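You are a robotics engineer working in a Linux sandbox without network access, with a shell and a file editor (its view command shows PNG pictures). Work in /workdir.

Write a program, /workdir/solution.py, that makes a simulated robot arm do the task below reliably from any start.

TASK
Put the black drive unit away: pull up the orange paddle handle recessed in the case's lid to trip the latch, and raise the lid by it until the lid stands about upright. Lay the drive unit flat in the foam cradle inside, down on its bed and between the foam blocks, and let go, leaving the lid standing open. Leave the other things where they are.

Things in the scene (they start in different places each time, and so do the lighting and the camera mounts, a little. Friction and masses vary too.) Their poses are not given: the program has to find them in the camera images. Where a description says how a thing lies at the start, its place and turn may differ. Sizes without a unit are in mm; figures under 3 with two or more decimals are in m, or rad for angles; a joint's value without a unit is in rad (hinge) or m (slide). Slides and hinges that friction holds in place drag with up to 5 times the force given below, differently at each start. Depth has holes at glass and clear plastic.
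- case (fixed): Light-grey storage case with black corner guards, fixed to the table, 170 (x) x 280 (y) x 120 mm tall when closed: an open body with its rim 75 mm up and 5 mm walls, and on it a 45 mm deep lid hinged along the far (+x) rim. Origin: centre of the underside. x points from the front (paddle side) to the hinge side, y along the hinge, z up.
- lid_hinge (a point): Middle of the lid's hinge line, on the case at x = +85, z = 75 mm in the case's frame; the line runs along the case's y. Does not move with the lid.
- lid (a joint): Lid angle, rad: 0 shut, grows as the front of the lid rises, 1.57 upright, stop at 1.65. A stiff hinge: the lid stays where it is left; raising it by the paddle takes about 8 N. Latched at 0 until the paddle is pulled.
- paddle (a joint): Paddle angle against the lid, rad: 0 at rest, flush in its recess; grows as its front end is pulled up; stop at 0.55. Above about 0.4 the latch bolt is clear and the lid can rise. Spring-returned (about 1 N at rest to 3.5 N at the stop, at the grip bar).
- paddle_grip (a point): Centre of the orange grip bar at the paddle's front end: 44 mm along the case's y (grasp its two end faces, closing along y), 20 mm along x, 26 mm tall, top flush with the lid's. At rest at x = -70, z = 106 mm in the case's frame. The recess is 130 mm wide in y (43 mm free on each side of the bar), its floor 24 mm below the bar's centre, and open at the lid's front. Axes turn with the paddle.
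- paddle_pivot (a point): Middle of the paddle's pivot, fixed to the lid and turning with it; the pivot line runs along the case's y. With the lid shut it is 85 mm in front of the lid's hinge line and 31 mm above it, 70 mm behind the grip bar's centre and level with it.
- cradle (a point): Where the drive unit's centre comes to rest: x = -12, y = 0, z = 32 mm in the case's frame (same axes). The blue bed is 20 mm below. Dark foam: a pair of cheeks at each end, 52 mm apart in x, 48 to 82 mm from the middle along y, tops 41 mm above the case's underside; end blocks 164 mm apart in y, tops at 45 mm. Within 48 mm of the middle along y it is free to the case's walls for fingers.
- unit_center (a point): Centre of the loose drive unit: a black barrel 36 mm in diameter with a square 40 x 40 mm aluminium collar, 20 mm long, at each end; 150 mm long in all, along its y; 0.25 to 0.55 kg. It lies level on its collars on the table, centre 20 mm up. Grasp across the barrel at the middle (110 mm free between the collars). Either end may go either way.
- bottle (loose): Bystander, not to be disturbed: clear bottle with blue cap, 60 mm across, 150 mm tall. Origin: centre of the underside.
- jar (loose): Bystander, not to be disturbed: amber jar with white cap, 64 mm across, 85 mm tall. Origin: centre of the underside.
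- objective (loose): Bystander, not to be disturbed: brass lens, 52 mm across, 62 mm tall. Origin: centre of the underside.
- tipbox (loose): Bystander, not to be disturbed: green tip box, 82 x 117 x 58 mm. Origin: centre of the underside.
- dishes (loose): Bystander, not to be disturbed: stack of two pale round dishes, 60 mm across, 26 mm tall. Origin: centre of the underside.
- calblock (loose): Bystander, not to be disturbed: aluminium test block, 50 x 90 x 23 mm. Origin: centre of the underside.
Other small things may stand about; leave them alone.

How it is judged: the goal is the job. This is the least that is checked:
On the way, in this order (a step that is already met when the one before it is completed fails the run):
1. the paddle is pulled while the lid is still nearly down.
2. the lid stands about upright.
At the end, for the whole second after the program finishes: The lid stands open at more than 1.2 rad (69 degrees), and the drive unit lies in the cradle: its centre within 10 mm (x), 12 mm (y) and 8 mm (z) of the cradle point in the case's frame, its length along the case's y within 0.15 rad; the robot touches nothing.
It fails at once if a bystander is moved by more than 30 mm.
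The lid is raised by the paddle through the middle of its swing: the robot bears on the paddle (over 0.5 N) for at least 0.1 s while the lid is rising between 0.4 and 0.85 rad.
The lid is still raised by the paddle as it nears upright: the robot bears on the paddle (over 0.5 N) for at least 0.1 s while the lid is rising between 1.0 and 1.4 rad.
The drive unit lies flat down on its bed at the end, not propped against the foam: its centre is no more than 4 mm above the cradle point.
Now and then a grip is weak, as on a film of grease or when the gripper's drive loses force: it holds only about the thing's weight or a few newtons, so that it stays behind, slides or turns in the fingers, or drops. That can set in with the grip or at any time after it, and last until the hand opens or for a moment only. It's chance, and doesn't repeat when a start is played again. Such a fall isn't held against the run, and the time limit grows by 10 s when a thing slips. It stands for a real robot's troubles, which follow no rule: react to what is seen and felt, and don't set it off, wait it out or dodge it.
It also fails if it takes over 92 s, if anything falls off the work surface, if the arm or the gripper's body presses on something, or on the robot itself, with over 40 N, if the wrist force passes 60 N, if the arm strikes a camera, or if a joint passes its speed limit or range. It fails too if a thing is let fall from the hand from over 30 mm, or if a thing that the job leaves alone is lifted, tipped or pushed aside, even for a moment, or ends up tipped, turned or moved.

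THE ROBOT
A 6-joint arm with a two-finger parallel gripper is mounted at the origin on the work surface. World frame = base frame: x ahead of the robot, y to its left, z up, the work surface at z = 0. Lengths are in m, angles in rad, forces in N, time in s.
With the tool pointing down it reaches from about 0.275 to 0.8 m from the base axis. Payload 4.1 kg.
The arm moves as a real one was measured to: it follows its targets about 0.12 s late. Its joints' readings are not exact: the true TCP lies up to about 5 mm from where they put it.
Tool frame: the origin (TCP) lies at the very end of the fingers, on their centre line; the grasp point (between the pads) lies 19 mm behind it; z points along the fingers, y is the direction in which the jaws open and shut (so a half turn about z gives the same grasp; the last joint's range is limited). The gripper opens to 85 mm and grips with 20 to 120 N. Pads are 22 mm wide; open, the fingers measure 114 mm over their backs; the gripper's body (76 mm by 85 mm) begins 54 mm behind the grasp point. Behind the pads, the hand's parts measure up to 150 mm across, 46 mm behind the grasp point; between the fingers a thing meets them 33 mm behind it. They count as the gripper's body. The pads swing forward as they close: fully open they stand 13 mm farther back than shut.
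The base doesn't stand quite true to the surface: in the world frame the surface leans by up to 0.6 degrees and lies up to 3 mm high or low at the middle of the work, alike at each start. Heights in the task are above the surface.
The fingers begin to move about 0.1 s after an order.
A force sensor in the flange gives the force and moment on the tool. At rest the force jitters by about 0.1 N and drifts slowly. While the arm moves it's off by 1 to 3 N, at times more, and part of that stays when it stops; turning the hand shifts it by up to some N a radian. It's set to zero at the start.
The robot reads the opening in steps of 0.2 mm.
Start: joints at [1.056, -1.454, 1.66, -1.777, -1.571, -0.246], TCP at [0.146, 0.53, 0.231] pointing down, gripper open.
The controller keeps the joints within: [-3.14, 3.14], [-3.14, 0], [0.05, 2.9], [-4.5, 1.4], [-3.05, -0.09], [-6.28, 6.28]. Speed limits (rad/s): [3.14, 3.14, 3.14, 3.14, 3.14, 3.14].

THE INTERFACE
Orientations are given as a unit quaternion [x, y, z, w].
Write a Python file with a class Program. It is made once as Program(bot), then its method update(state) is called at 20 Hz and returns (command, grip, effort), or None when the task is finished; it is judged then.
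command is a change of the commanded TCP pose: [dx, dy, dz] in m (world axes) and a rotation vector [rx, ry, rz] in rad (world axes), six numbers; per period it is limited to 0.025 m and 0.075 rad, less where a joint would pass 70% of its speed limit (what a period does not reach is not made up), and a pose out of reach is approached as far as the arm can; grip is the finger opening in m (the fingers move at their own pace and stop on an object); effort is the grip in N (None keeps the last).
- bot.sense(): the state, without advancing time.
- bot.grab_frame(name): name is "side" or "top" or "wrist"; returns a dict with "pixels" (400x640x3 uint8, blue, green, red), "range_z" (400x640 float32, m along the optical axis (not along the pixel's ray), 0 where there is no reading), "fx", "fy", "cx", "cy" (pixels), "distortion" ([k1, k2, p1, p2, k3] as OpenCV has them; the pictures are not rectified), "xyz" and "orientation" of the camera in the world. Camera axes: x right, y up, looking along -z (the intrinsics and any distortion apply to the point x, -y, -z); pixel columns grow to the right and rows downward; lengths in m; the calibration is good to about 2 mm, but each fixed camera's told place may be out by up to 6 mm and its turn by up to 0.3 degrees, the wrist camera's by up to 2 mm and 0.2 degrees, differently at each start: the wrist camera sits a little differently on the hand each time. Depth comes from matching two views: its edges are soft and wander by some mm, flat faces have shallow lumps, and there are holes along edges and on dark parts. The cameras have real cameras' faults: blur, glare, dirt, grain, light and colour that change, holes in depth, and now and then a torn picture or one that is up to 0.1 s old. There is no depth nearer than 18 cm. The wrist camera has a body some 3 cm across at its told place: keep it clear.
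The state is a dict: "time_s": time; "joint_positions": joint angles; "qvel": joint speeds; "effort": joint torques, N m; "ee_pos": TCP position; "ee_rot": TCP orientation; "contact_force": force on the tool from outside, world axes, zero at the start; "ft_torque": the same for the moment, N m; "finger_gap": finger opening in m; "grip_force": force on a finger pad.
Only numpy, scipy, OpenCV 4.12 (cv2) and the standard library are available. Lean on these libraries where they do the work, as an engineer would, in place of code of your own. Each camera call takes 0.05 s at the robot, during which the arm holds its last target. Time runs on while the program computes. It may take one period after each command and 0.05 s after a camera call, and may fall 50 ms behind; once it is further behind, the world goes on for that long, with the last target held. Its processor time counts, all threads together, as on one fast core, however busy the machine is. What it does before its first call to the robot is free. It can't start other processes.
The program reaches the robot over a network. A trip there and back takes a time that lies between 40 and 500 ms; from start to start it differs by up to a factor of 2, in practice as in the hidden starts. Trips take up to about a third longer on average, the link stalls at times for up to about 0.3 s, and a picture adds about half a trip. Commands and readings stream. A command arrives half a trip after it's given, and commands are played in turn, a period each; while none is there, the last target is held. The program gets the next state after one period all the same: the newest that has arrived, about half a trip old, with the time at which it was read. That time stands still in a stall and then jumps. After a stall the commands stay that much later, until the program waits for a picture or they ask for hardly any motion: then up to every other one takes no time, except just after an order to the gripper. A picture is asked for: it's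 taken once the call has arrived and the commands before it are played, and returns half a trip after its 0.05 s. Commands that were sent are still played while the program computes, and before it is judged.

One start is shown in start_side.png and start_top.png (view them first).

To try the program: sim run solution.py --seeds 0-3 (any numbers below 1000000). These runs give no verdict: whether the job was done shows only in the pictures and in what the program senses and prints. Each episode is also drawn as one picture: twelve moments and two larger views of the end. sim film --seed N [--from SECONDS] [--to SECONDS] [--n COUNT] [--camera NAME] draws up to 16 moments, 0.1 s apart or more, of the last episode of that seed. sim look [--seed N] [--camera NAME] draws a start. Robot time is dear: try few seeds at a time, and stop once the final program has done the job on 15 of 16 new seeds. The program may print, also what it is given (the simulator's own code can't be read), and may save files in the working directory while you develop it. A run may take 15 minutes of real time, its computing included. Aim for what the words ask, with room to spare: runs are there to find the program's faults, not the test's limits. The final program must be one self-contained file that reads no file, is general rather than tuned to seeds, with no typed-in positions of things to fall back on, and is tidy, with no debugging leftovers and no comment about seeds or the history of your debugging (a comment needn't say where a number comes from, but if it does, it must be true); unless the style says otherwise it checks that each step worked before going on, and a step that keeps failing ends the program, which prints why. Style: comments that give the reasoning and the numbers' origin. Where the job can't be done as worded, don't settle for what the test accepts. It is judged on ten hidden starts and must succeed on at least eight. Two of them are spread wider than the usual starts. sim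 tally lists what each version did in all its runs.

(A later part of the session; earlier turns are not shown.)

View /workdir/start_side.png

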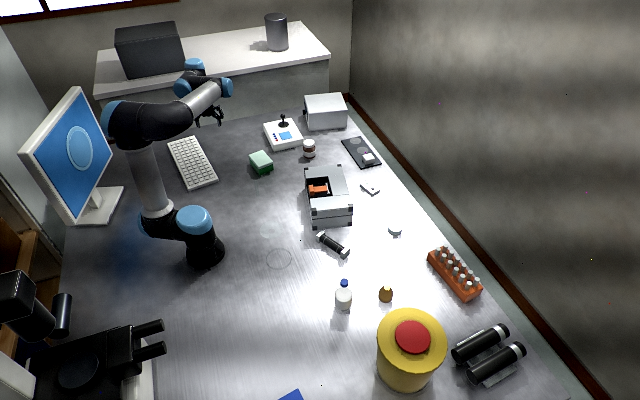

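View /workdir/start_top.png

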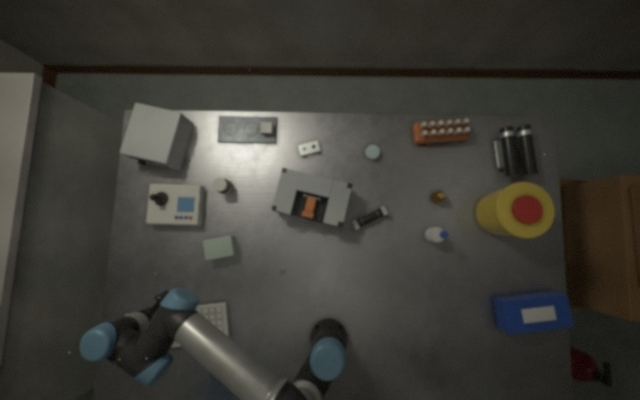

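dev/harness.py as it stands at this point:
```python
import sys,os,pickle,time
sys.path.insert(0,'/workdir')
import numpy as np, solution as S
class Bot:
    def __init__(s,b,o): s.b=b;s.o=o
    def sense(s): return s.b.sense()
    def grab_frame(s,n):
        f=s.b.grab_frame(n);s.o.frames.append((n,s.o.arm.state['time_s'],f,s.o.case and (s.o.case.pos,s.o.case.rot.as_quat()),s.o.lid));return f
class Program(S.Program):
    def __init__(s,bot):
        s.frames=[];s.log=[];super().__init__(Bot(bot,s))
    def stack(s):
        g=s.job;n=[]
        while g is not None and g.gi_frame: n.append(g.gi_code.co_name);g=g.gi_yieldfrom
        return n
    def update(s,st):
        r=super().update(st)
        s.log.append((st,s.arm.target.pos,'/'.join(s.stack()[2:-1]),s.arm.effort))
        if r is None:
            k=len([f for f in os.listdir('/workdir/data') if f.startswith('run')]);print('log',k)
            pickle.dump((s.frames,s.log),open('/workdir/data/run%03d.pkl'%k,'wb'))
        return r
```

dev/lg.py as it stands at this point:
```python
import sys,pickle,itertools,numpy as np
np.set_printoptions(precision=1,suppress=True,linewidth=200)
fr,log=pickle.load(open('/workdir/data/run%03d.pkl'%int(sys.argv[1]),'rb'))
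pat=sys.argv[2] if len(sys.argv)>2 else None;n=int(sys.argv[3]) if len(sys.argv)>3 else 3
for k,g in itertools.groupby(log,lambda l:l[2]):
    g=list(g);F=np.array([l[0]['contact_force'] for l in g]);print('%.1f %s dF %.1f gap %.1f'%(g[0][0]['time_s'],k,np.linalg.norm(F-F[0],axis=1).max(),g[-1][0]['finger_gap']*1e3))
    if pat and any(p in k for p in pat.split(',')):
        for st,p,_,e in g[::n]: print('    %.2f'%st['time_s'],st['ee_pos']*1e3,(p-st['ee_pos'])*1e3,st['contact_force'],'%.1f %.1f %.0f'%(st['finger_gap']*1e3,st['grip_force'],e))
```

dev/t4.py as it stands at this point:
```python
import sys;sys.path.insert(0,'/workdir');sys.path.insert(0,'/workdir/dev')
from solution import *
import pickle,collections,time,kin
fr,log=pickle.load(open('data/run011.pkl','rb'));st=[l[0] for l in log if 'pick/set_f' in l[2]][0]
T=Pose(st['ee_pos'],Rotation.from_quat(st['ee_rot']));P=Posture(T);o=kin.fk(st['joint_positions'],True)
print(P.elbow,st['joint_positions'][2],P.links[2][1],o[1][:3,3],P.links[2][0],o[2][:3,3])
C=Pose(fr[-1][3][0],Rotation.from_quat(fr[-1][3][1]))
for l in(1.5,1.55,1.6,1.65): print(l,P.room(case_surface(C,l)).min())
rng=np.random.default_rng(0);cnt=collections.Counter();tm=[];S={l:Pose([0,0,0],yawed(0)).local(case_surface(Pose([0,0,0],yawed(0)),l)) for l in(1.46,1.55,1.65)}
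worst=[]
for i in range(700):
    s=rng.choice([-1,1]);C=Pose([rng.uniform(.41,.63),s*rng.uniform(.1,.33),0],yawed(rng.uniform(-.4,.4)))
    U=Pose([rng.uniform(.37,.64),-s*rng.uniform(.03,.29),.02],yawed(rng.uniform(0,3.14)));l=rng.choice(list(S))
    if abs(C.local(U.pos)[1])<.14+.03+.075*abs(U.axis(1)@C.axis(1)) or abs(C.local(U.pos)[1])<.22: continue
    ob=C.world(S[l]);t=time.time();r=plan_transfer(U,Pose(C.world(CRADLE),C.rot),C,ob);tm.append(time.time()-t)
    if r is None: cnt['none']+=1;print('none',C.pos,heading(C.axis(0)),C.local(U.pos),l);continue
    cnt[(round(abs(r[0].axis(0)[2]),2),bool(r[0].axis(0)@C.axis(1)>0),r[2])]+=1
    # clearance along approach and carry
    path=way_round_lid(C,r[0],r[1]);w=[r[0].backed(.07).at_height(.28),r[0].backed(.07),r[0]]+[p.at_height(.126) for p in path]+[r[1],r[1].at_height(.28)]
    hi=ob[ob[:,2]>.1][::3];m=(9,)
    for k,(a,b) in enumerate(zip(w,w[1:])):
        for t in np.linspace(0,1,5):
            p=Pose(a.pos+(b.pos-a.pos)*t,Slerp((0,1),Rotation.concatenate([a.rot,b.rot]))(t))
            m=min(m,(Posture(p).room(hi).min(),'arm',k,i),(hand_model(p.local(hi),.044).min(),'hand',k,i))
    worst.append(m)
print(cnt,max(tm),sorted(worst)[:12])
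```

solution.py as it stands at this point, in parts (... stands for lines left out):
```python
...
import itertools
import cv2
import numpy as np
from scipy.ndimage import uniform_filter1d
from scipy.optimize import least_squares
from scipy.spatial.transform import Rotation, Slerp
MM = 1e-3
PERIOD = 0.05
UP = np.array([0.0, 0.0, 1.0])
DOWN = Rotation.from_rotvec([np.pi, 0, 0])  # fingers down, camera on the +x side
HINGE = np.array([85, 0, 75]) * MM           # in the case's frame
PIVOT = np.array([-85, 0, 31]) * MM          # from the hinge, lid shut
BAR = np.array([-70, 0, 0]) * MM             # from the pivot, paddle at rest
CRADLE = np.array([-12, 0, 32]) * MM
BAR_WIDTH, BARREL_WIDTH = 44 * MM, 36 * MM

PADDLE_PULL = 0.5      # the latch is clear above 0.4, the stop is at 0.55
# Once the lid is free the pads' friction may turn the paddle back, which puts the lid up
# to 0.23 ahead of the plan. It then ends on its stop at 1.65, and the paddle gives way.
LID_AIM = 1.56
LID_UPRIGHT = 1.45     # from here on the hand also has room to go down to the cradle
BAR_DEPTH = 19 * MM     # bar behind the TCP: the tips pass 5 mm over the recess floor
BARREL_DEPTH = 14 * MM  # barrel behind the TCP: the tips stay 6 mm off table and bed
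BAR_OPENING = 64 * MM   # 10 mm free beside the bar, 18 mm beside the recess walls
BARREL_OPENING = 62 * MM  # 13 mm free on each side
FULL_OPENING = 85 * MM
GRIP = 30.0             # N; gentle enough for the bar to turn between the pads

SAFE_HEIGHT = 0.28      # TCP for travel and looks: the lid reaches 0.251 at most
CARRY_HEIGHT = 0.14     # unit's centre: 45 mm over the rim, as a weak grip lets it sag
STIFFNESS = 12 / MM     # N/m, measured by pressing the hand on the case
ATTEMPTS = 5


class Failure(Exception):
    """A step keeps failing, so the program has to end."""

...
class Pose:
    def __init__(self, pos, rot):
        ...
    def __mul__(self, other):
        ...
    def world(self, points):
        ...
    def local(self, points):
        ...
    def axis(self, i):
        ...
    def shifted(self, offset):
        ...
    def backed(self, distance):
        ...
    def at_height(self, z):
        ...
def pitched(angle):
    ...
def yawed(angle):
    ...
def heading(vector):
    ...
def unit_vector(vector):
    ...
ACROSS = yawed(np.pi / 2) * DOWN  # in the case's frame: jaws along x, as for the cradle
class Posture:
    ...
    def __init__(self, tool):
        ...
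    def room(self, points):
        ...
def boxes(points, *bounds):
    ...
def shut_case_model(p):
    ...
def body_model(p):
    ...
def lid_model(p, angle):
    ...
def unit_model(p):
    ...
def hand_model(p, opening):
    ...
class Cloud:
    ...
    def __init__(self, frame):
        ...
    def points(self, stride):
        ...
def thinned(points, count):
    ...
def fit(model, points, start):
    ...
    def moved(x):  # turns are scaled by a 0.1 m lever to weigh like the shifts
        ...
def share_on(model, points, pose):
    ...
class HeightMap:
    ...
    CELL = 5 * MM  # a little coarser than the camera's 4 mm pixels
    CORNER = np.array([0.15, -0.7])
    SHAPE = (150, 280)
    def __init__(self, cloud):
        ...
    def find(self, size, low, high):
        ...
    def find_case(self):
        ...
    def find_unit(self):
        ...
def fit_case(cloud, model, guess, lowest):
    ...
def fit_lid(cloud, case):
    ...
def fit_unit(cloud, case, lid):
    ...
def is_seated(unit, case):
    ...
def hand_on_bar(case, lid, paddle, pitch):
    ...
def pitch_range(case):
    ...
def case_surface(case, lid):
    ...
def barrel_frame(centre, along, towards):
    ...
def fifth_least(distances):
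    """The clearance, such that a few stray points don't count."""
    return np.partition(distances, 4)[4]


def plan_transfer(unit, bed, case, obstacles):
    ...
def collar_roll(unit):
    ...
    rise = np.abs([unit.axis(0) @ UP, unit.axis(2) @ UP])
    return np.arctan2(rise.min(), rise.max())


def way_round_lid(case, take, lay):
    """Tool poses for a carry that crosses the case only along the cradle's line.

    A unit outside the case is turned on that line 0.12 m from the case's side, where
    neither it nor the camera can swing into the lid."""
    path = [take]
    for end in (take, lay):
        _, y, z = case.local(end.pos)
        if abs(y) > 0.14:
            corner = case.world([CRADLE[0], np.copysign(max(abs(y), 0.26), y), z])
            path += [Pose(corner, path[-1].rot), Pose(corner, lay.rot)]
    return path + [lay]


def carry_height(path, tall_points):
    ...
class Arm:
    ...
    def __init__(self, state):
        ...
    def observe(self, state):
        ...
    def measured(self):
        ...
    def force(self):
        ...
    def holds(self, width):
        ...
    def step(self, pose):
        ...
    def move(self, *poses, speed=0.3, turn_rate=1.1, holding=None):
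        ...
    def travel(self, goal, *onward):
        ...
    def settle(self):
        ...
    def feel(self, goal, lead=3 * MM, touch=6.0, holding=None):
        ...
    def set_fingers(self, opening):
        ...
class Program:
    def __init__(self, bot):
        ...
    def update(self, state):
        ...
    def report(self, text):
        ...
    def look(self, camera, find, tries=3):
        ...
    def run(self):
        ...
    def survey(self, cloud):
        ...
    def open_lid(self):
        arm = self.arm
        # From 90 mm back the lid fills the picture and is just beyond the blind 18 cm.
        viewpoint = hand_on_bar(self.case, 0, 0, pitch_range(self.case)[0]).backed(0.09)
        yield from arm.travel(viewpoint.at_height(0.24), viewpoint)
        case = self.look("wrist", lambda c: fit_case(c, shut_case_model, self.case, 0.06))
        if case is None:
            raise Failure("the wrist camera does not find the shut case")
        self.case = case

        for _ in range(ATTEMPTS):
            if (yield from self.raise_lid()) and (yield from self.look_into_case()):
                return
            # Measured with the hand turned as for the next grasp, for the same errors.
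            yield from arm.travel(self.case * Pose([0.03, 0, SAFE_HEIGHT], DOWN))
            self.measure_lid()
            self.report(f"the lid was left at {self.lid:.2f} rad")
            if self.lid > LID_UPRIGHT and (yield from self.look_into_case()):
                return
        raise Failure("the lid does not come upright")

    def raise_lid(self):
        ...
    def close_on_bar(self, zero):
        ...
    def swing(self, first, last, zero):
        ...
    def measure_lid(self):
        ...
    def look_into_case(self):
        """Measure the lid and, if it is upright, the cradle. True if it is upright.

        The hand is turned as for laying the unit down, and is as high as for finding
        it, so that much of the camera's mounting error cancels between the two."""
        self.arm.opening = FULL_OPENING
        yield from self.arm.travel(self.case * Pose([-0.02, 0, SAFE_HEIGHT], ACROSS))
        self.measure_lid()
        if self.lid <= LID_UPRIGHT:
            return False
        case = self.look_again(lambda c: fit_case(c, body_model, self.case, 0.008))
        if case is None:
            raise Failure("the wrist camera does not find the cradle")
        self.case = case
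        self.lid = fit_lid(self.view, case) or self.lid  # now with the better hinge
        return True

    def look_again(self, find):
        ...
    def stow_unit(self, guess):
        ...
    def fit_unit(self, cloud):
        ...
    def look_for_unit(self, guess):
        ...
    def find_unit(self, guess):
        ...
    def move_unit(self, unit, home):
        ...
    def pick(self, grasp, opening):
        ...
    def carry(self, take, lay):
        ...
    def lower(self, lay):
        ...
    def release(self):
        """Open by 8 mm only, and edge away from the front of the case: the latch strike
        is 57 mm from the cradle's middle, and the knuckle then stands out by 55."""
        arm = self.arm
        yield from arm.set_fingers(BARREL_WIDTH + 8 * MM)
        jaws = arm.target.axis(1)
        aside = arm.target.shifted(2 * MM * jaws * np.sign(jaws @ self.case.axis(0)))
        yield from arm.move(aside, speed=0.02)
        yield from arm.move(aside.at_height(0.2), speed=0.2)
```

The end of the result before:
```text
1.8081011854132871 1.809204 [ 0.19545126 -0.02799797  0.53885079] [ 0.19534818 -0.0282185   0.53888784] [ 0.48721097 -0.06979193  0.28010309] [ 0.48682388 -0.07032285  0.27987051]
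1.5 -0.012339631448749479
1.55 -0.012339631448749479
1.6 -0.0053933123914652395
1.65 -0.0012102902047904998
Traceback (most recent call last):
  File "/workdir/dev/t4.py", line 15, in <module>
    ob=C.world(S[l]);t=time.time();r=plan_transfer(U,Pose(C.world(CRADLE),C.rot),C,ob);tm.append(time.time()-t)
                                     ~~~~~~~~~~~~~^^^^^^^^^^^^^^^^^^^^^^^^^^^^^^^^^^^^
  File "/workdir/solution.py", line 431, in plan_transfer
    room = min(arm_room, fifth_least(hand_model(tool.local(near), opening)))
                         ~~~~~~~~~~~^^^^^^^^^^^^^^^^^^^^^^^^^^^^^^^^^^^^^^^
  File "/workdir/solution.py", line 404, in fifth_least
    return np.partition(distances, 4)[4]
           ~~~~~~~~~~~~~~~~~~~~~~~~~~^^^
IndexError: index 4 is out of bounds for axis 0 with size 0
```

```bash
cd /workdir; sed -i 's/    return np.partition(distances, 4)\[4\]/    return np.partition(distances, 4)[4] if len(distances) > 4 else np.inf/' solution.py; OMP_NUM_THREADS=1 python3 dev/t4.py
```

```text
1.8081011854132871 1.809204 [ 0.19545126 -0.02799797  0.53885079] [ 0.19534818 -0.0282185   0.53888784] [ 0.48721097 -0.06979193  0.28010309] [ 0.48682388 -0.07032285  0.27987051]
1.5 -0.012339631448749479
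1.55 -0.012339631448749479
1.6 -0.0053933123914652395
1.65 -0.0012102902047904998
Counter({(np.float64(0.0), True, 0.062): 631, (np.float64(0.15), True, 0.062): 4}) 0.01184844970703125 [(np.float64(-0.004000000000000128), 'hand', 5, 141), (np.float64(-0.004000000000000128), 'hand', 5, 355), (np.float64(-0.004000000000000114), 'hand', 5, 378), (np.float64(-0.004000000000000114), 'hand', 5, 472), (np.float64(-0.0040000000000001), 'hand', 5, 26), (np.float64(-0.0040000000000001), 'hand', 5, 166), (np.float64(-0.0040000000000001), 'hand', 5, 550), (np.float64(-0.0040000000000001), 'hand', 5, 677), (np.float64(-0.004000000000000085), 'hand', 5, 58), (np.float64(-0.004000000000000085), 'hand', 5, 110), (np.float64(-0.004000000000000085), 'hand', 5, 203), (np.float64(-0.004000000000000085), 'hand', 5, 210)]
```

```bash
cd /workdir; python3 - <<'E'
s=open('solution.py').read()
def rep(a,b):
    global s
    assert s.count(a)==1,a
    s=s.replace(a,b)
def between(a,b,new):
    global s
    i=s.index(a);j=s.index(b,i);s=s[:i]+new+s[j:]
rep("LID_UPRIGHT = 1.45     # from here on the hand also has room to go down to the cradle","LID_UPRIGHT = 1.5      # from here on the hand also has room to go down to the cradle")
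rep("STIFFNESS = 12","LID_SIDESTEP = 10 * MM  # keeps the hand off the latch bolt on its way in and out\nSTIFFNESS = 12")
rep("case.world([CRADLE[0], np.copysign(max(abs(y), 0.26), y), z])","case.world([CRADLE[0] - LID_SIDESTEP, np.copysign(max(abs(y), 0.26), y), z])")
rep("    return path + [lay]\n","    return path + [lay.shifted(-LID_SIDESTEP * case.axis(0))]\n")
rep("crosses the case only along the cradle's line.","crosses the case only lengthwise, before the lid.")
rep("is turned on that line 0.12 m from the case's side, where\n    neither","is turned 0.12 m from the case's side, where\n    neither")
rep("        yield from arm.move(aside.at_height(0.2), speed=0.2)\n","""        clear = aside.shifted(0.06 * UP)  # the tips are above the collars
        away = clear.shifted(-LID_SIDESTEP * self.case.axis(0))
        yield from arm.move(clear, away.at_height(0.12), away.at_height(0.2), speed=0.2)
""")
rep("""        if self.lid <= LID_UPRIGHT:
            return False
""","""        if self.lid < 1.3:  # it hides too much of the cradle
            return False
""")
rep("""better hinge
        return True""","""better hinge
        return self.lid >= LID_UPRIGHT""")
rep("if self.lid > LID_UPRIGHT and","if self.lid >= LID_UPRIGHT and")
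rep("Measure the lid and, if it is upright, the cradle. True if it is upright.","Measure the lid and the cradle. True if the lid is upright.")
open('solution.py','w').write(s)
E
sed -i 's/(1.46,1.55,1.65)/(1.5,1.55,1.65)/; s/+\[r\[1\],r\[1\].at_height(.28)\]/+[r[1].shifted(.042*UP),r[1]]/' dev/t4.py; OMP_NUM_THREADS=1 python3 dev/t4.py | tail -1; sim run dev/harness.py --seeds 9,17-23 | grep -v drawn
```

```text
Counter({(np.float64(0.0), True, 0.062): 632, (np.float64(0.15), True, 0.062): 3}) 0.011380910873413086 [(np.float64(0.0019999999999998864), 'hand', 6, 141), (np.float64(0.0019999999999999007), 'hand', 6, 166), (np.float64(0.0019999999999999007), 'hand', 6, 284), (np.float64(0.0019999999999999146), 'hand', 6, 26), (np.float64(0.0019999999999999146), 'hand', 6, 185), (np.float64(0.0019999999999999146), 'hand', 6, 355), (np.float64(0.0019999999999999146), 'hand', 6, 378), (np.float64(0.0019999999999999146), 'hand', 6, 439), (np.float64(0.0019999999999999146), 'hand', 6, 454), (np.float64(0.0019999999999999146), 'hand', 6, 526), (np.float64(0.0019999999999999146), 'hand', 6, 550), (np.float64(0.0019999999999999146), 'hand', 6, 570)]
seed 9: ran (46.46 s, 0.85 s of it while the program computed)
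  peaks (forces smoothed over 0.04 s; joint_speed as a share of its limit): {'wrist_N': 19.04, 'joint_speed': 0.41}
  printed:
     44.6 s: the unit lies [ 1.1 -0.2 -0.3] mm from the cradle point
     44.6 s: done: the unit lies in the cradle, the lid at 1.55 rad
    log 20
seed 17: ran (50.06 s, 0.9 s of it while the program computed)
  peaks (forces smoothed over 0.04 s; joint_speed as a share of its limit): {'wrist_N': 23.44, 'joint_speed': 0.35}
  printed:
     29.1 s: the unit has slipped out of the fingers
     31.1 s: the unit lies [ -62.8 -407.9  -11.6] mm from the cradle point
     48.3 s: the unit lies [ 1.   1.1 -0.5] mm from the cradle point
     48.3 s: done: the unit lies in the cradle, the lid at 1.66 rad
    log 22
seed 18: ran (45.84 s, 0.78 s of it while the program computed)
  peaks (forces smoothed over 0.04 s; joint_speed as a share of its limit): {'wrist_N': 35.49, 'joint_speed': 0.45}
  printed:
     44.0 s: the unit lies [ 1.8 -1.8 -0.3] mm from the cradle point
     44.0 s: done: the unit lies in the cradle, the lid at 1.66 rad
    log 21
seed 19: ran (44.02 s, 0.74 s of it while the program computed)
  peaks (forces smoothed over 0.04 s; joint_speed as a share of its limit): {'wrist_N': 21.59, 'joint_speed': 0.37}
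  printed:
     42.3 s: the unit lies [-0.3  0.5 -0.5] mm from the cradle point
     42.3 s: done: the unit lies in the cradle, the lid at 1.66 rad
    log 19
seed 20: ran (44.85 s, 0.77 s of it while the program computed)
  peaks (forces smoothed over 0.04 s; joint_speed as a share of its limit): {'wrist_N': 21.32, 'joint_speed': 0.39}
  printed:
     43.1 s: the unit lies [ 1.2  0.1 -0.5] mm from the cradle point
     43.1 s: done: the unit lies in the cradle, the lid at 1.66 rad
    log 23
seed 21: ran (46.36 s, 0.79 s of it while the program computed)
  peaks (forces smoothed over 0.04 s; joint_speed as a share of its limit): {'wrist_N': 21.6, 'joint_speed': 0.32}
  printed:
     44.4 s: the unit lies [ 2.2  1.5 -0.5] mm from the cradle point
     44.4 s: done: the unit lies in the cradle, the lid at 1.63 rad
    log 24
seed 22: ran (47.42 s, 0.76 s of it while the program computed)
  peaks (forces smoothed over 0.04 s; joint_speed as a share of its limit): {'wrist_N': 18.68, 'joint_speed': 0.5}
  printed:
     45.4 s: the unit lies [ 1.5 -1.4 -0.5] mm from the cradle point
     45.4 s: done: the unit lies in the cradle, the lid at 1.65 rad
    log 25
seed 23: ran (44.95 s, 0.72 s of it while the program computed)
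  peaks (forces smoothed over 0.04 s; joint_speed as a share of its limit): {'wrist_N': 22.78, 'joint_speed': 0.33}
  printed:
     43.2 s: the unit lies [ 1.7  0.6 -0.4] mm from the cradle point
     43.2 s: done: the unit lies in the cradle, the lid at 1.55 rad
    log 26
8 run
```

```bash
cd /workdir; python3 dev/lg.py 21 swing 4 | head -62;python3 dev/lg.py 21 | tail -16; python3 dev/lg.py 22 carry 2 | grep -A14 -m1 carry; python3 dev/lg.py 17 swing 4 | sed -n 7,32p;  ls -t pics | grep _9.png | head -1
```

```text
0.0 travel/move dF 4.4 gap 85.0
4.5 travel/settle dF 2.3 gap 85.0
5.1 raise_lid/move dF 2.3 gap 64.0
6.3 raise_lid/settle dF 1.2 gap 64.0
6.7 raise_lid/feel dF 0.9 gap 64.0
8.2 raise_lid/settle dF 1.0 gap 64.0
8.5 raise_lid/close_on_bar/set_fingers dF 0.5 gap 49.9
9.0 raise_lid/close_on_bar dF 0.0 gap 49.9
9.1 raise_lid/close_on_bar/set_fingers dF 0.5 gap 47.5
9.5 raise_lid/close_on_bar dF 0.0 gap 47.5
9.5 raise_lid/close_on_bar/set_fingers dF 13.5 gap 45.2
9.9 raise_lid/close_on_bar dF 0.0 gap 45.2
10.0 raise_lid/close_on_bar/set_fingers dF 7.5 gap 43.6
12.4 raise_lid/swing dF 36.6 gap 43.6
    12.45 [ 413.9 -247.4   91. ] [-0.1 -0.6  0.1] [-5.  11.4  8.6] 43.6 33.7 30
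    12.67 [ 413.9 -247.4   91. ] [-1.1 -0.2  3.8] [-4.9 11.4  8.8] 43.6 33.7 30
    12.86 [ 413.4 -247.2   92.2] [-1.3 -0.   6.2] [1.2 7.4 3.5] 43.6 32.8 30
    13.07 [ 412.6 -247.    96.2] [-0.9 -0.1  6. ] [1.  6.9 2.7] 43.6 32.7 30
    13.28 [ 412.  -246.8  100. ] [-0.6 -0.1  5.9] [-0.3  6.1  3.7] 43.6 32.8 30
    13.47 [ 411.7 -246.7  103.6] [-0.3 -0.1  6.1] [-1.   6.6  5. ] 43.6 32.9 30
    13.68 [ 411.6 -246.6  106.9] [ 0.  -0.2  6.5] [-0.3  5.4  4.4] 43.6 32.9 30
    13.87 [ 411.6 -246.6  110.4] [ 0.4 -0.3  6.7] [-0.1  5.3  4.3] 43.6 32.9 30
    14.06 [ 411.8 -246.6  114.1] [ 0.8 -0.3  6.8] [-0.4  4.3  5.6] 43.6 33.0 30
    14.27 [ 412.3 -246.7  118. ] [ 2.3 -0.7  9.6] [0.1 5.2 6.4] 43.6 33.0 30
    14.47 [ 413.1 -246.8  122.2] [ 4.7 -1.2 14.1] [1.2 3.1 1.8] 43.6 32.7 30
    14.68 [ 415.2 -247.2  128.6] [ 7.6 -2.  15.7] [ 10.1  -4.2 -20.2] 43.6 33.6 30
    14.87 [ 418.4 -247.9  136.6] [ 9.9 -2.6 15.5] [  3.9  -1.8 -16.3] 43.6 33.9 30
    15.07 [ 423.1 -249.   144.9] [11.  -2.9 14.7] [ -2.8  -0.3 -12.4] 43.6 34.0 30
    15.28 [ 428.4 -250.3  152.6] [11.9 -3.1 14.2] [-7.7  2.8 -9.9] 43.6 34.2 30
    15.47 [ 434.1 -251.7  160.1] [12.7 -3.3 13.5] [-11.1   4.   -5.6] 43.6 34.2 30
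    15.68 [ 440.4 -253.2  167.3] [13.3 -3.4 12.7] [-11.2   4.7  -4.4] 43.6 34.3 30
    15.87 [ 446.7 -254.8  173.8] [14.2 -3.6 12.2] [-12.7   4.9  -3. ] 43.6 34.3 30
    16.05 [ 453.1 -256.3  179.8] [15.4 -3.9 11.8] [-11.6   5.5  -2.1] 43.6 34.3 30
    16.27 [ 461.1 -258.3  186.3] [15.4 -3.9 10.4] [-11.5   5.4  -0.7] 43.6 34.3 30
    16.47 [ 468.8 -260.2  191.8] [15.9 -4.   9.4] [-11.2   5.   -0.3] 43.6 34.3 30
    16.67 [ 476.8 -262.2  196.9] [16.3 -4.1  8.4] [-11.6   4.6   0.8] 43.6 34.3 30
    16.87 [ 485.1 -264.2  201.5] [16.7 -4.2  7.4] [-11.2   4.4   1.6] 43.6 34.4 30
    17.07 [ 494.  -266.4  205.7] [16.6 -4.2  6.1] [-10.9   5.6   2.6] 43.6 34.4 30
    17.27 [ 502.8 -268.6  209.3] [16.9 -4.3  5.1] [-10.7   5.4   2.9] 43.6 34.5 30
    17.47 [ 511.4 -270.7  212.1] [17.4 -4.4  4.1] [-10.1   5.1   3.2] 43.6 34.6 30
    17.68 [ 520.9 -273.1  214.6] [17.2 -4.3  3. ] [-9.4  4.7  4.7] 43.6 34.6 30
    17.88 [ 530.1 -275.4  216.4] [17.3 -4.4  1.8] [-8.1  4.6  5.2] 43.6 34.7 30
    18.07 [ 539.5 -277.7  217.7] [17.3 -4.4  0.7] [-8.4  4.7  5.1] 43.6 34.8 30
    18.27 [ 548.8 -280.1  218.4] [17.2 -4.4 -0.4] [-8.2  4.4  5.9] 43.6 35.0 30
    18.48 [ 558.3 -282.5  218.6] [17.1 -4.3 -1.5] [-6.7  4.8  7.2] 43.6 35.2 30
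    18.67 [ 567.3 -284.7  218.2] [17.3 -4.4 -2.7] [-6.2  4.   8. ] 43.6 35.4 30
    18.86 [ 576.3 -287.   217.3] [17.4 -4.4 -3.9] [-6.3  4.9  8.8] 43.6 35.8 30
    19.07 [ 586.5 -289.6  215.9] [16.3 -4.1 -5.2] [-4.3  4.7 12.7] 43.6 36.4 30
    19.27 [ 595.9 -292.   214.2] [15.7 -4.  -6.6] [-1.5  4.  16.3] 43.6 37.0 30
    19.46 [ 604.3 -294.1  211.9] [11.7 -3.  -6. ] [ 0.3  3.3 16.4] 43.6 36.9 30
    19.68 [ 613.7 -296.5  208.2] [ 2.2 -0.6 -2.4] [ 0.5  2.3 12.2] 43.6 36.6 30
    19.88 [ 616.  -297.1  207.4] [-0.  -0.  -1.5] [-2.   4.5 16. ] 43.6 37.1 30
19.9 raise_lid/set_fingers dF 17.6 gap 64.0
20.5 raise_lid/move dF 1.7 gap 64.0
21.1 look_into_case/travel/move dF 2.9 gap 85.0
23.1 look_into_case/travel/settle dF 1.9 gap 85.0
23.5 find_unit/look_for_unit/travel/move dF 3.6 gap 85.0
26.0 find_unit/look_for_unit/travel/settle dF 1.5 gap 85.0
26.4 move_unit/pick/travel/move dF 2.8 gap 61.9
28.4 move_unit/pick/travel/settle dF 1.3 gap 61.9
28.7 move_unit/pick/feel dF 1.7 gap 61.9
29.9 move_unit/pick/settle dF 1.2 gap 61.9
23.1 look_into_case/travel/settle dF 1.9 gap 85.0
23.5 find_unit/look_for_unit/travel/move dF 3.6 gap 85.0
26.0 find_unit/look_for_unit/travel/settle dF 1.5 gap 85.0
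26.4 move_unit/pick/travel/move dF 2.8 gap 61.9
28.4 move_unit/pick/travel/settle dF 1.3 gap 61.9
28.7 move_unit/pick/feel dF 1.7 gap 61.9
29.9 move_unit/pick/settle dF 1.2 gap 61.9
30.2 move_unit/pick/set_fingers dF 5.0 gap 35.0
30.8 move_unit/carry/move dF 8.2 gap 34.6
36.4 move_unit/lower/settle dF 1.5 gap 34.6
36.8 move_unit/lower/feel dF 17.3 gap 34.8
40.7 move_unit/release/set_fingers dF 20.4 gap 44.1
41.1 move_unit/release/move dF 1.7 gap 44.1
42.9 look_into_case/travel/move dF 2.1 gap 85.0
43.9 look_into_case/travel/settle dF 1.6 gap 85.0
44.0  dF 0.0 gap 85.0
28.5 move_unit/carry/move dF 5.2 gap 34.4
    28.52 [ 456.4 -246.7    8.5] [-0.1  0.1  0.9] [ 1.5 -0.   2.8] 35.0 30.2 30
    28.62 [ 456.4 -246.7    8.5] [-0.1  0.1  5.9] [1.6 0.2 2.3] 35.0 30.1 30
    28.71 [ 456.4 -246.7    8.6] [-0.1  0.1 14.8] [ 1.9 -0.3 -0.3] 35.0 29.9 30
    28.82 [ 456.1 -246.5   10.4] [ 0.2 -0.1 26. ] [ 0.8 -0.7 -2. ] 35.3 21.6 30
    28.93 [ 456.1 -246.5   16. ] [ 0.2 -0.1 37.4] [ 2.4 -0.3 -1.9] 35.3 19.0 30
    29.02 [ 456.2 -246.5   25.6] [ 0.1 -0.1 45.8] [0.5 1.9 2.6] 34.4 7.0 30
29.1 move_unit/move dF 12.0 gap 0.0
29.6 find_unit/look_for_unit/travel/move dF 1.6 gap 85.0
30.8 find_unit/look_for_unit/travel/settle dF 1.6 gap 85.0
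31.1 move_unit/pick/travel/move dF 3.2 gap 61.9
33.0 move_unit/pick/travel/settle dF 1.8 gap 61.9
33.4 move_unit/pick/feel dF 1.6 gap 61.9
34.5 move_unit/pick/settle dF 1.0 gap 61.9
34.8 move_unit/pick/set_fingers dF 2.0 gap 35.0
6.8 raise_lid/close_on_bar/set_fingers dF 0.6 gap 49.9
7.4 raise_lid/close_on_bar dF 0.0 gap 49.9
7.4 raise_lid/close_on_bar/set_fingers dF 0.7 gap 47.5
7.9 raise_lid/close_on_bar dF 0.0 gap 47.5
7.9 raise_lid/close_on_bar/set_fingers dF 14.3 gap 45.2
8.4 raise_lid/close_on_bar dF 0.0 gap 45.2
8.4 raise_lid/close_on_bar/set_fingers dF 6.6 gap 43.6
10.9 raise_lid/swing dF 37.7 gap 43.6
    10.93 [496.2 161.7  91.4] [0.2 0.5 0. ] [-10.7  -7.3   9. ] 43.6 33.6 30
    11.13 [496.2 161.7  91.4] [-0.7  0.7  3.6] [-10.9  -7.4   8.6] 43.6 33.6 30
    11.33 [495.8 161.8  92.6] [-1.1  0.7  6.1] [-7.  -7.6  5.1] 43.6 33.0 30
    11.53 [495.2 161.9  96.1] [-0.9  0.5  6.4] [-5.1 -6.8  3.6] 43.6 32.8 30
    11.73 [494.6 162.1 100. ] [-0.5  0.4  6.2] [-1.1 -6.3  1.7] 43.6 32.4 30
    11.93 [494.3 162.1 103.7] [-0.2  0.3  6.2] [ 0.2 -5.2  0.4] 43.6 32.2 30
    12.11 [494.3 162.1 107. ] [0.1 0.2 6.6] [ 0.5 -5.2  0.5] 43.6 32.2 30
    12.32 [494.4 162.1 111.1] [0.5 0.1 6.2] [ 2.4 -4.2  0.1] 43.6 32.1 30
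    12.53 [494.7 162.  114.9] [0.8 0.  6. ] [ 2.9 -4.3 -1.1] 43.6 32.1 30
    12.73 [495.3 161.8 118.6] [ 2.3 -0.4  9.1] [ 3.6 -3.6 -1. ] 43.6 32.1 30
    12.93 [496.2 161.6 122.6] [ 4.7 -1.1 13.5] [ 7.4 -3.3 -8.1] 43.6 31.8 30
    13.13 [498.6 160.9 129.5] [ 7.3 -1.7 14.6] [ 10.4  -2.3 -19. ] 43.4 33.6 30
    13.33 [502.2 159.9 137.6] [ 9.2 -2.3 14.1] [  3.1  -1.8 -16.8] 43.4 34.0 30
    13.53 [506.6 158.7 145.1] [10.6 -2.7 14. ] [ -2.5   0.1 -13.7] 43.4 34.0 30
    13.73 [512.1 157.2 153. ] [11.2 -2.9 13.2] [ -7.7  -0.5 -10.8] 43.4 34.1 30
    13.92 [517.3 155.8 159.8] [12.4 -3.3 13.2] [-11.1   0.2  -7.3] 43.4 34.1 30
    14.12 [523.8 154.1 167.2] [12.8 -3.4 12.1] [-11.9  -0.3  -6.5] 43.4 34.1 30
    14.33 [530.7 152.2 174.1] [13.1 -3.5 11. ] [-12.2  -0.3  -4.6] 43.6 34.0 30
film_44_9.png
```

```bash
cd /workdir; python3 dev/lg.py 21 carry,lower,release/set 3 | sed -n '/30.8 move/,/41.1 move/p'
```

View /workdir/pics/film_44_9.png

```text
30.8 move_unit/carry/move dF 8.2 gap 34.6
    30.79 [556.4 222.7   6.5] [-0.2 -0.   0.8] [2.6 0.7 2.5] 35.0 30.9 30
    30.93 [556.4 222.7   6.5] [-0.2 -0.   9.8] [2.5 0.6 2.4] 35.0 30.9 30
    31.08 [556.  222.6   6.8] [ 0.2  0.1 27.4] [ 2.4  0.2 -3.5] 35.0 30.3 30
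    31.23 [555.8 222.6  13.6] [ 0.4  0.1 46.6] [ 3.2  0.8 -4.3] 35.0 30.3 30
    31.39 [555.9 222.6  30.5] [ 0.3  0.1 56.7] [ 1.3  0.6 -5.6] 35.0 30.3 30
    31.53 [556.1 222.6  53.4] [ 4.3 -1.  56.1] [ 2.4  0.8 -3.7] 35.0 30.3 30
    31.69 [556.3 222.6  81.7] [10.3 -2.6 41.1] [ 1.9  0.  -3.1] 35.0 30.3 30
    31.83 [559.3 222.  103.9] [13.5 -3.4 23.2] [ 1.3  0.8 -3.1] 35.0 30.3 30
    31.93 [562.7 221.1 114.4] [12.1 -3.1 12.5] [ 1.5  0.2 -3.2] 35.0 30.3 30
    32.13 [570.9 218.9 125.8] [ 3.9 -0.9  1. ] [ 2.2  0.7 -2.9] 35.0 30.3 30
    32.29 [573.5 218.2 126.6] [ 1.3 -0.2  0.1] [ 1.3  1.3 -3.4] 35.0 30.3 30
    32.42 [574.5 218.  126.5] [0.3 0.  0. ] [ 0.7  1.2 -3.6] 35.0 30.3 30
    32.59 [574.5 218.  126.4] [0.2 0.  0. ] [ 1.   0.6 -4.1] 35.0 30.3 30
    32.74 [574.6 218.  126.2] [ 0.2  0.  -0. ] [ 1.1  0.8 -3.5] 35.0 30.3 30
    32.88 [574.6 218.  126.1] [-0.4 -2.5 -0. ] [-0.3 -0.  -3.7] 35.0 30.3 30
    33.02 [574.6 218.  126. ] [ -3.2 -13.5   0. ] [-0.7 -0.9 -3.2] 35.0 30.3 30
    33.19 [574.6 217.7 125.8] [ -8.2 -33.    0.2] [-0.4 -0.2 -3.9] 35.0 30.3 30
    33.34 [573.3 213.2 125.7] [-13.5 -54.4   0.3] [-0.1  0.1 -3.6] 35.0 30.3 30
    33.48 [570.4 201.3 125.7] [-17.1 -68.8   0.3] [ 0.   1.5 -4. ] 35.0 30.3 30
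    33.63 [565.1 180.4 125.6] [-18.5 -74.    0.4] [ 0.5  0.4 -3.7] 34.6 34.8 30
    33.79 [558.4 153.3 125.7] [-18.4 -73.2   0.3] [-0.2  0.1 -3.4] 34.6 34.8 30
    33.94 [551.9 127.2 125.7] [-18.4 -73.2   0.3] [-0.  -0.3 -2.2] 34.6 34.8 30
    34.08 [545.6 102.5 125.7] [-18.8 -74.7   0.3] [ 0.2 -0.1 -2.9] 34.6 34.8 30
    34.24 [538.7  74.9 125.7] [-18.4 -73.2   0.3] [ 1.1 -0.8 -3.8] 34.6 34.8 30
    34.38 [532.5  50.1 125.7] [-18.8 -74.7   0.3] [-0.1  0.1 -3.9] 34.6 34.8 30
    34.53 [525.9  24.  125.7] [-18.8 -74.7   0.3] [ 0.  -0.1 -3.8] 34.6 34.8 30
    34.68 [519.3  -2.2 125.7] [-18.8 -74.7   0.3] [ 0.2 -0.  -4.1] 34.6 34.8 30
    34.84 [512.3 -29.8 125.7] [-18.4 -73.3   0.3] [ 0.2 -0.2 -2.9] 34.6 34.8 30
    34.98 [506.1 -54.5 125.7] [-18.8 -74.8   0.3] [ 0.5 -0.9 -2.9] 34.6 34.8 30
    35.13 [499.5 -80.7 125.7] [-18.8 -74.8   0.3] [-0.2 -0.  -3.5] 34.6 34.8 30
    35.28 [ 492.9 -106.8  125.7] [-18.8 -74.8   0.3] [-0.6 -1.  -3.3] 34.6 34.8 30
    35.44 [ 486.  -134.5  125.7] [-18.4 -73.4   0.3] [-0.2 -0.1 -3.6] 34.6 34.8 30
    35.57 [ 480.5 -156.3  125.7] [-19.2 -77.   -0.5] [ 0.6 -0.5 -4.4] 34.6 34.8 30
    35.74 [ 472.8 -186.8  125.7] [-14.8 -64.6  -9. ] [ 0.9 -0.8 -3.2] 34.6 34.8 30
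    35.89 [ 466.2 -213.   125.7] [ -7.9 -48.2 -26.3] [ 0.7 -1.1 -3.5] 34.6 34.8 30
    36.04 [ 460.7 -236.8  123.2] [  0.4 -26.3 -44.1] [-0.4 -0.  -2.4] 34.6 34.8 30
    36.19 [ 458.2 -253.2  112.9] [  4.8 -10.3 -46.5] [ 0.4 -0.6 -2.5] 34.6 34.8 30
    36.34 [ 458.9 -261.3   94.7] [  4.6  -2.4 -32.1] [-0.2 -0.2 -2.9] 34.6 34.8 30
36.4 move_unit/lower/settle dF 1.5 gap 34.6
    36.39 [ 459.7 -262.2   88. ] [  3.8  -1.4 -25.4] [-0.3 -0.7 -3.6] 34.6 34.8 30
    36.54 [ 461.9 -263.1   71.7] [ 1.6 -0.5 -9.1] [-0.2 -0.1 -3.7] 34.6 34.8 30
    36.69 [ 463.  -263.3   63.8] [ 0.5 -0.3 -1.2] [-0.3 -0.5 -3.4] 34.6 34.8 30
36.8 move_unit/lower/feel dF 17.3 gap 34.8
    36.83 [ 463.3 -263.4   62.4] [ 0.2 -0.2 -0.5] [-0.3 -1.1 -3. ] 34.6 34.8 30
    36.99 [ 463.3 -263.5   62.3] [ 0.2 -0.2 -2.7] [-0.2 -0.6 -2.9] 34.6 34.8 30
    37.13 [ 463.4 -263.5   61.8] [ 0.1 -0.2 -3. ] [-0.  -0.6 -2.2] 34.6 34.8 30
    37.29 [ 463.4 -263.5   59.8] [ 0.2 -0.2 -2.9] [ 0.1 -0.1 -2.3] 34.6 34.8 30
    37.44 [ 463.4 -263.5   58.6] [ 0.2 -0.2 -3. ] [-0.2  0.2 -2.3] 34.6 34.8 30
    37.59 [ 463.4 -263.5   56.9] [ 0.2 -0.2 -3. ] [-0.2 -0.8 -2.4] 34.6 34.8 30
    37.74 [ 463.4 -263.6   55.5] [ 0.2 -0.2 -3. ] [-0.3 -1.3 -3.1] 34.6 34.8 30
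    37.89 [ 463.4 -263.6   53.9] [ 0.2 -0.2 -3. ] [-1.8 -0.6 -3.3] 34.6 34.8 30
    38.02 [ 463.4 -263.6   52.6] [ 0.2 -0.2 -3. ] [-0.8 -0.3 -3.3] 34.6 34.8 30
    38.19 [ 463.4 -263.6   50.9] [ 0.2 -0.2 -3. ] [-0.2  0.3 -3.8] 34.6 34.8 30
    38.33 [ 463.4 -263.6   49.6] [ 0.2 -0.2 -3. ] [ 0.3 -0.1 -3.2] 34.6 34.8 30
    38.49 [ 463.4 -263.6   47.8] [ 0.2 -0.2 -3. ] [ 0.4 -0.3 -3.6] 34.6 34.8 30
    38.63 [ 463.4 -263.6   46.5] [ 0.2 -0.2 -3. ] [-0.3 -0.6 -3.3] 34.6 34.8 30
    38.79 [ 463.4 -263.7   44.8] [ 0.2 -0.2 -2.9] [ 0.  -0.8 -2.7] 34.6 34.8 30
    38.94 [ 463.4 -263.7   43.4] [ 0.2 -0.2 -3. ] [ 0.7 -1.4 -3.6] 34.6 34.8 30
    39.09 [ 463.4 -263.7   41.9] [ 0.2 -0.2 -3. ] [ 0.4 -0.6 -3.2] 34.6 34.8 30
    39.24 [ 463.4 -263.7   40.3] [ 0.2 -0.2 -3. ] [-0.  -0.2 -3.1] 34.6 34.8 30
    39.39 [ 463.4 -263.7   38.8] [ 0.2 -0.2 -3. ] [ 0.1 -0.3 -3.3] 34.6 34.8 30
    39.54 [ 463.4 -263.7   37.3] [ 0.2 -0.2 -3. ] [ 0.1 -0.2 -3. ] 34.6 34.8 30
    39.68 [ 463.4 -263.7   35.8] [ 0.2 -0.2 -3. ] [-0.1 -0.2 -2.9] 34.6 34.8 30
    39.83 [ 463.5 -263.7   34.4] [ 0.2 -0.2 -3. ] [ 0.3 -1.4 -2.5] 34.6 34.8 30
    39.99 [ 463.5 -263.8   32.8] [ 0.2 -0.2 -3. ] [ 0.9 -1.3 -2.7] 34.6 34.8 30
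    40.13 [ 463.5 -263.8   31.3] [ 0.2 -0.2 -3. ] [ 0.3 -1.2 -3.3] 34.6 34.8 30
    40.28 [ 463.5 -263.8   29.8] [ 0.2 -0.2 -3. ] [ 0.6 -0.5 -3.2] 34.6 34.8 30
    40.42 [ 463.5 -263.8   28.4] [ 0.2 -0.2 -3. ] [ 0.3  0.  -2.9] 34.6 34.9 30
    40.59 [ 463.6 -264.    26.8] [ 0.1 -0.  -3. ] [-0.6 -0.5  0.7] 34.8 35.2 30
40.7 move_unit/release/set_fingers dF 20.4 gap 44.1
    40.69 [ 464.  -264.2   26.6] [-0.3  0.3  0.1] [-3.9  3.6 18.9] 34.8 37.0 30
    40.84 [ 464.6 -264.7   26.4] [-0.9  0.7  0.3] [-6.4  6.8 36.8] 34.8 38.8 30
    40.98 [ 463.9 -264.2   26.7] [-0.3  0.2 -0. ] [-0.6 -0.6 -0.4] 38.2 0.0 30
41.1 move_unit/release/move dF 1.7 gap 44.1
```

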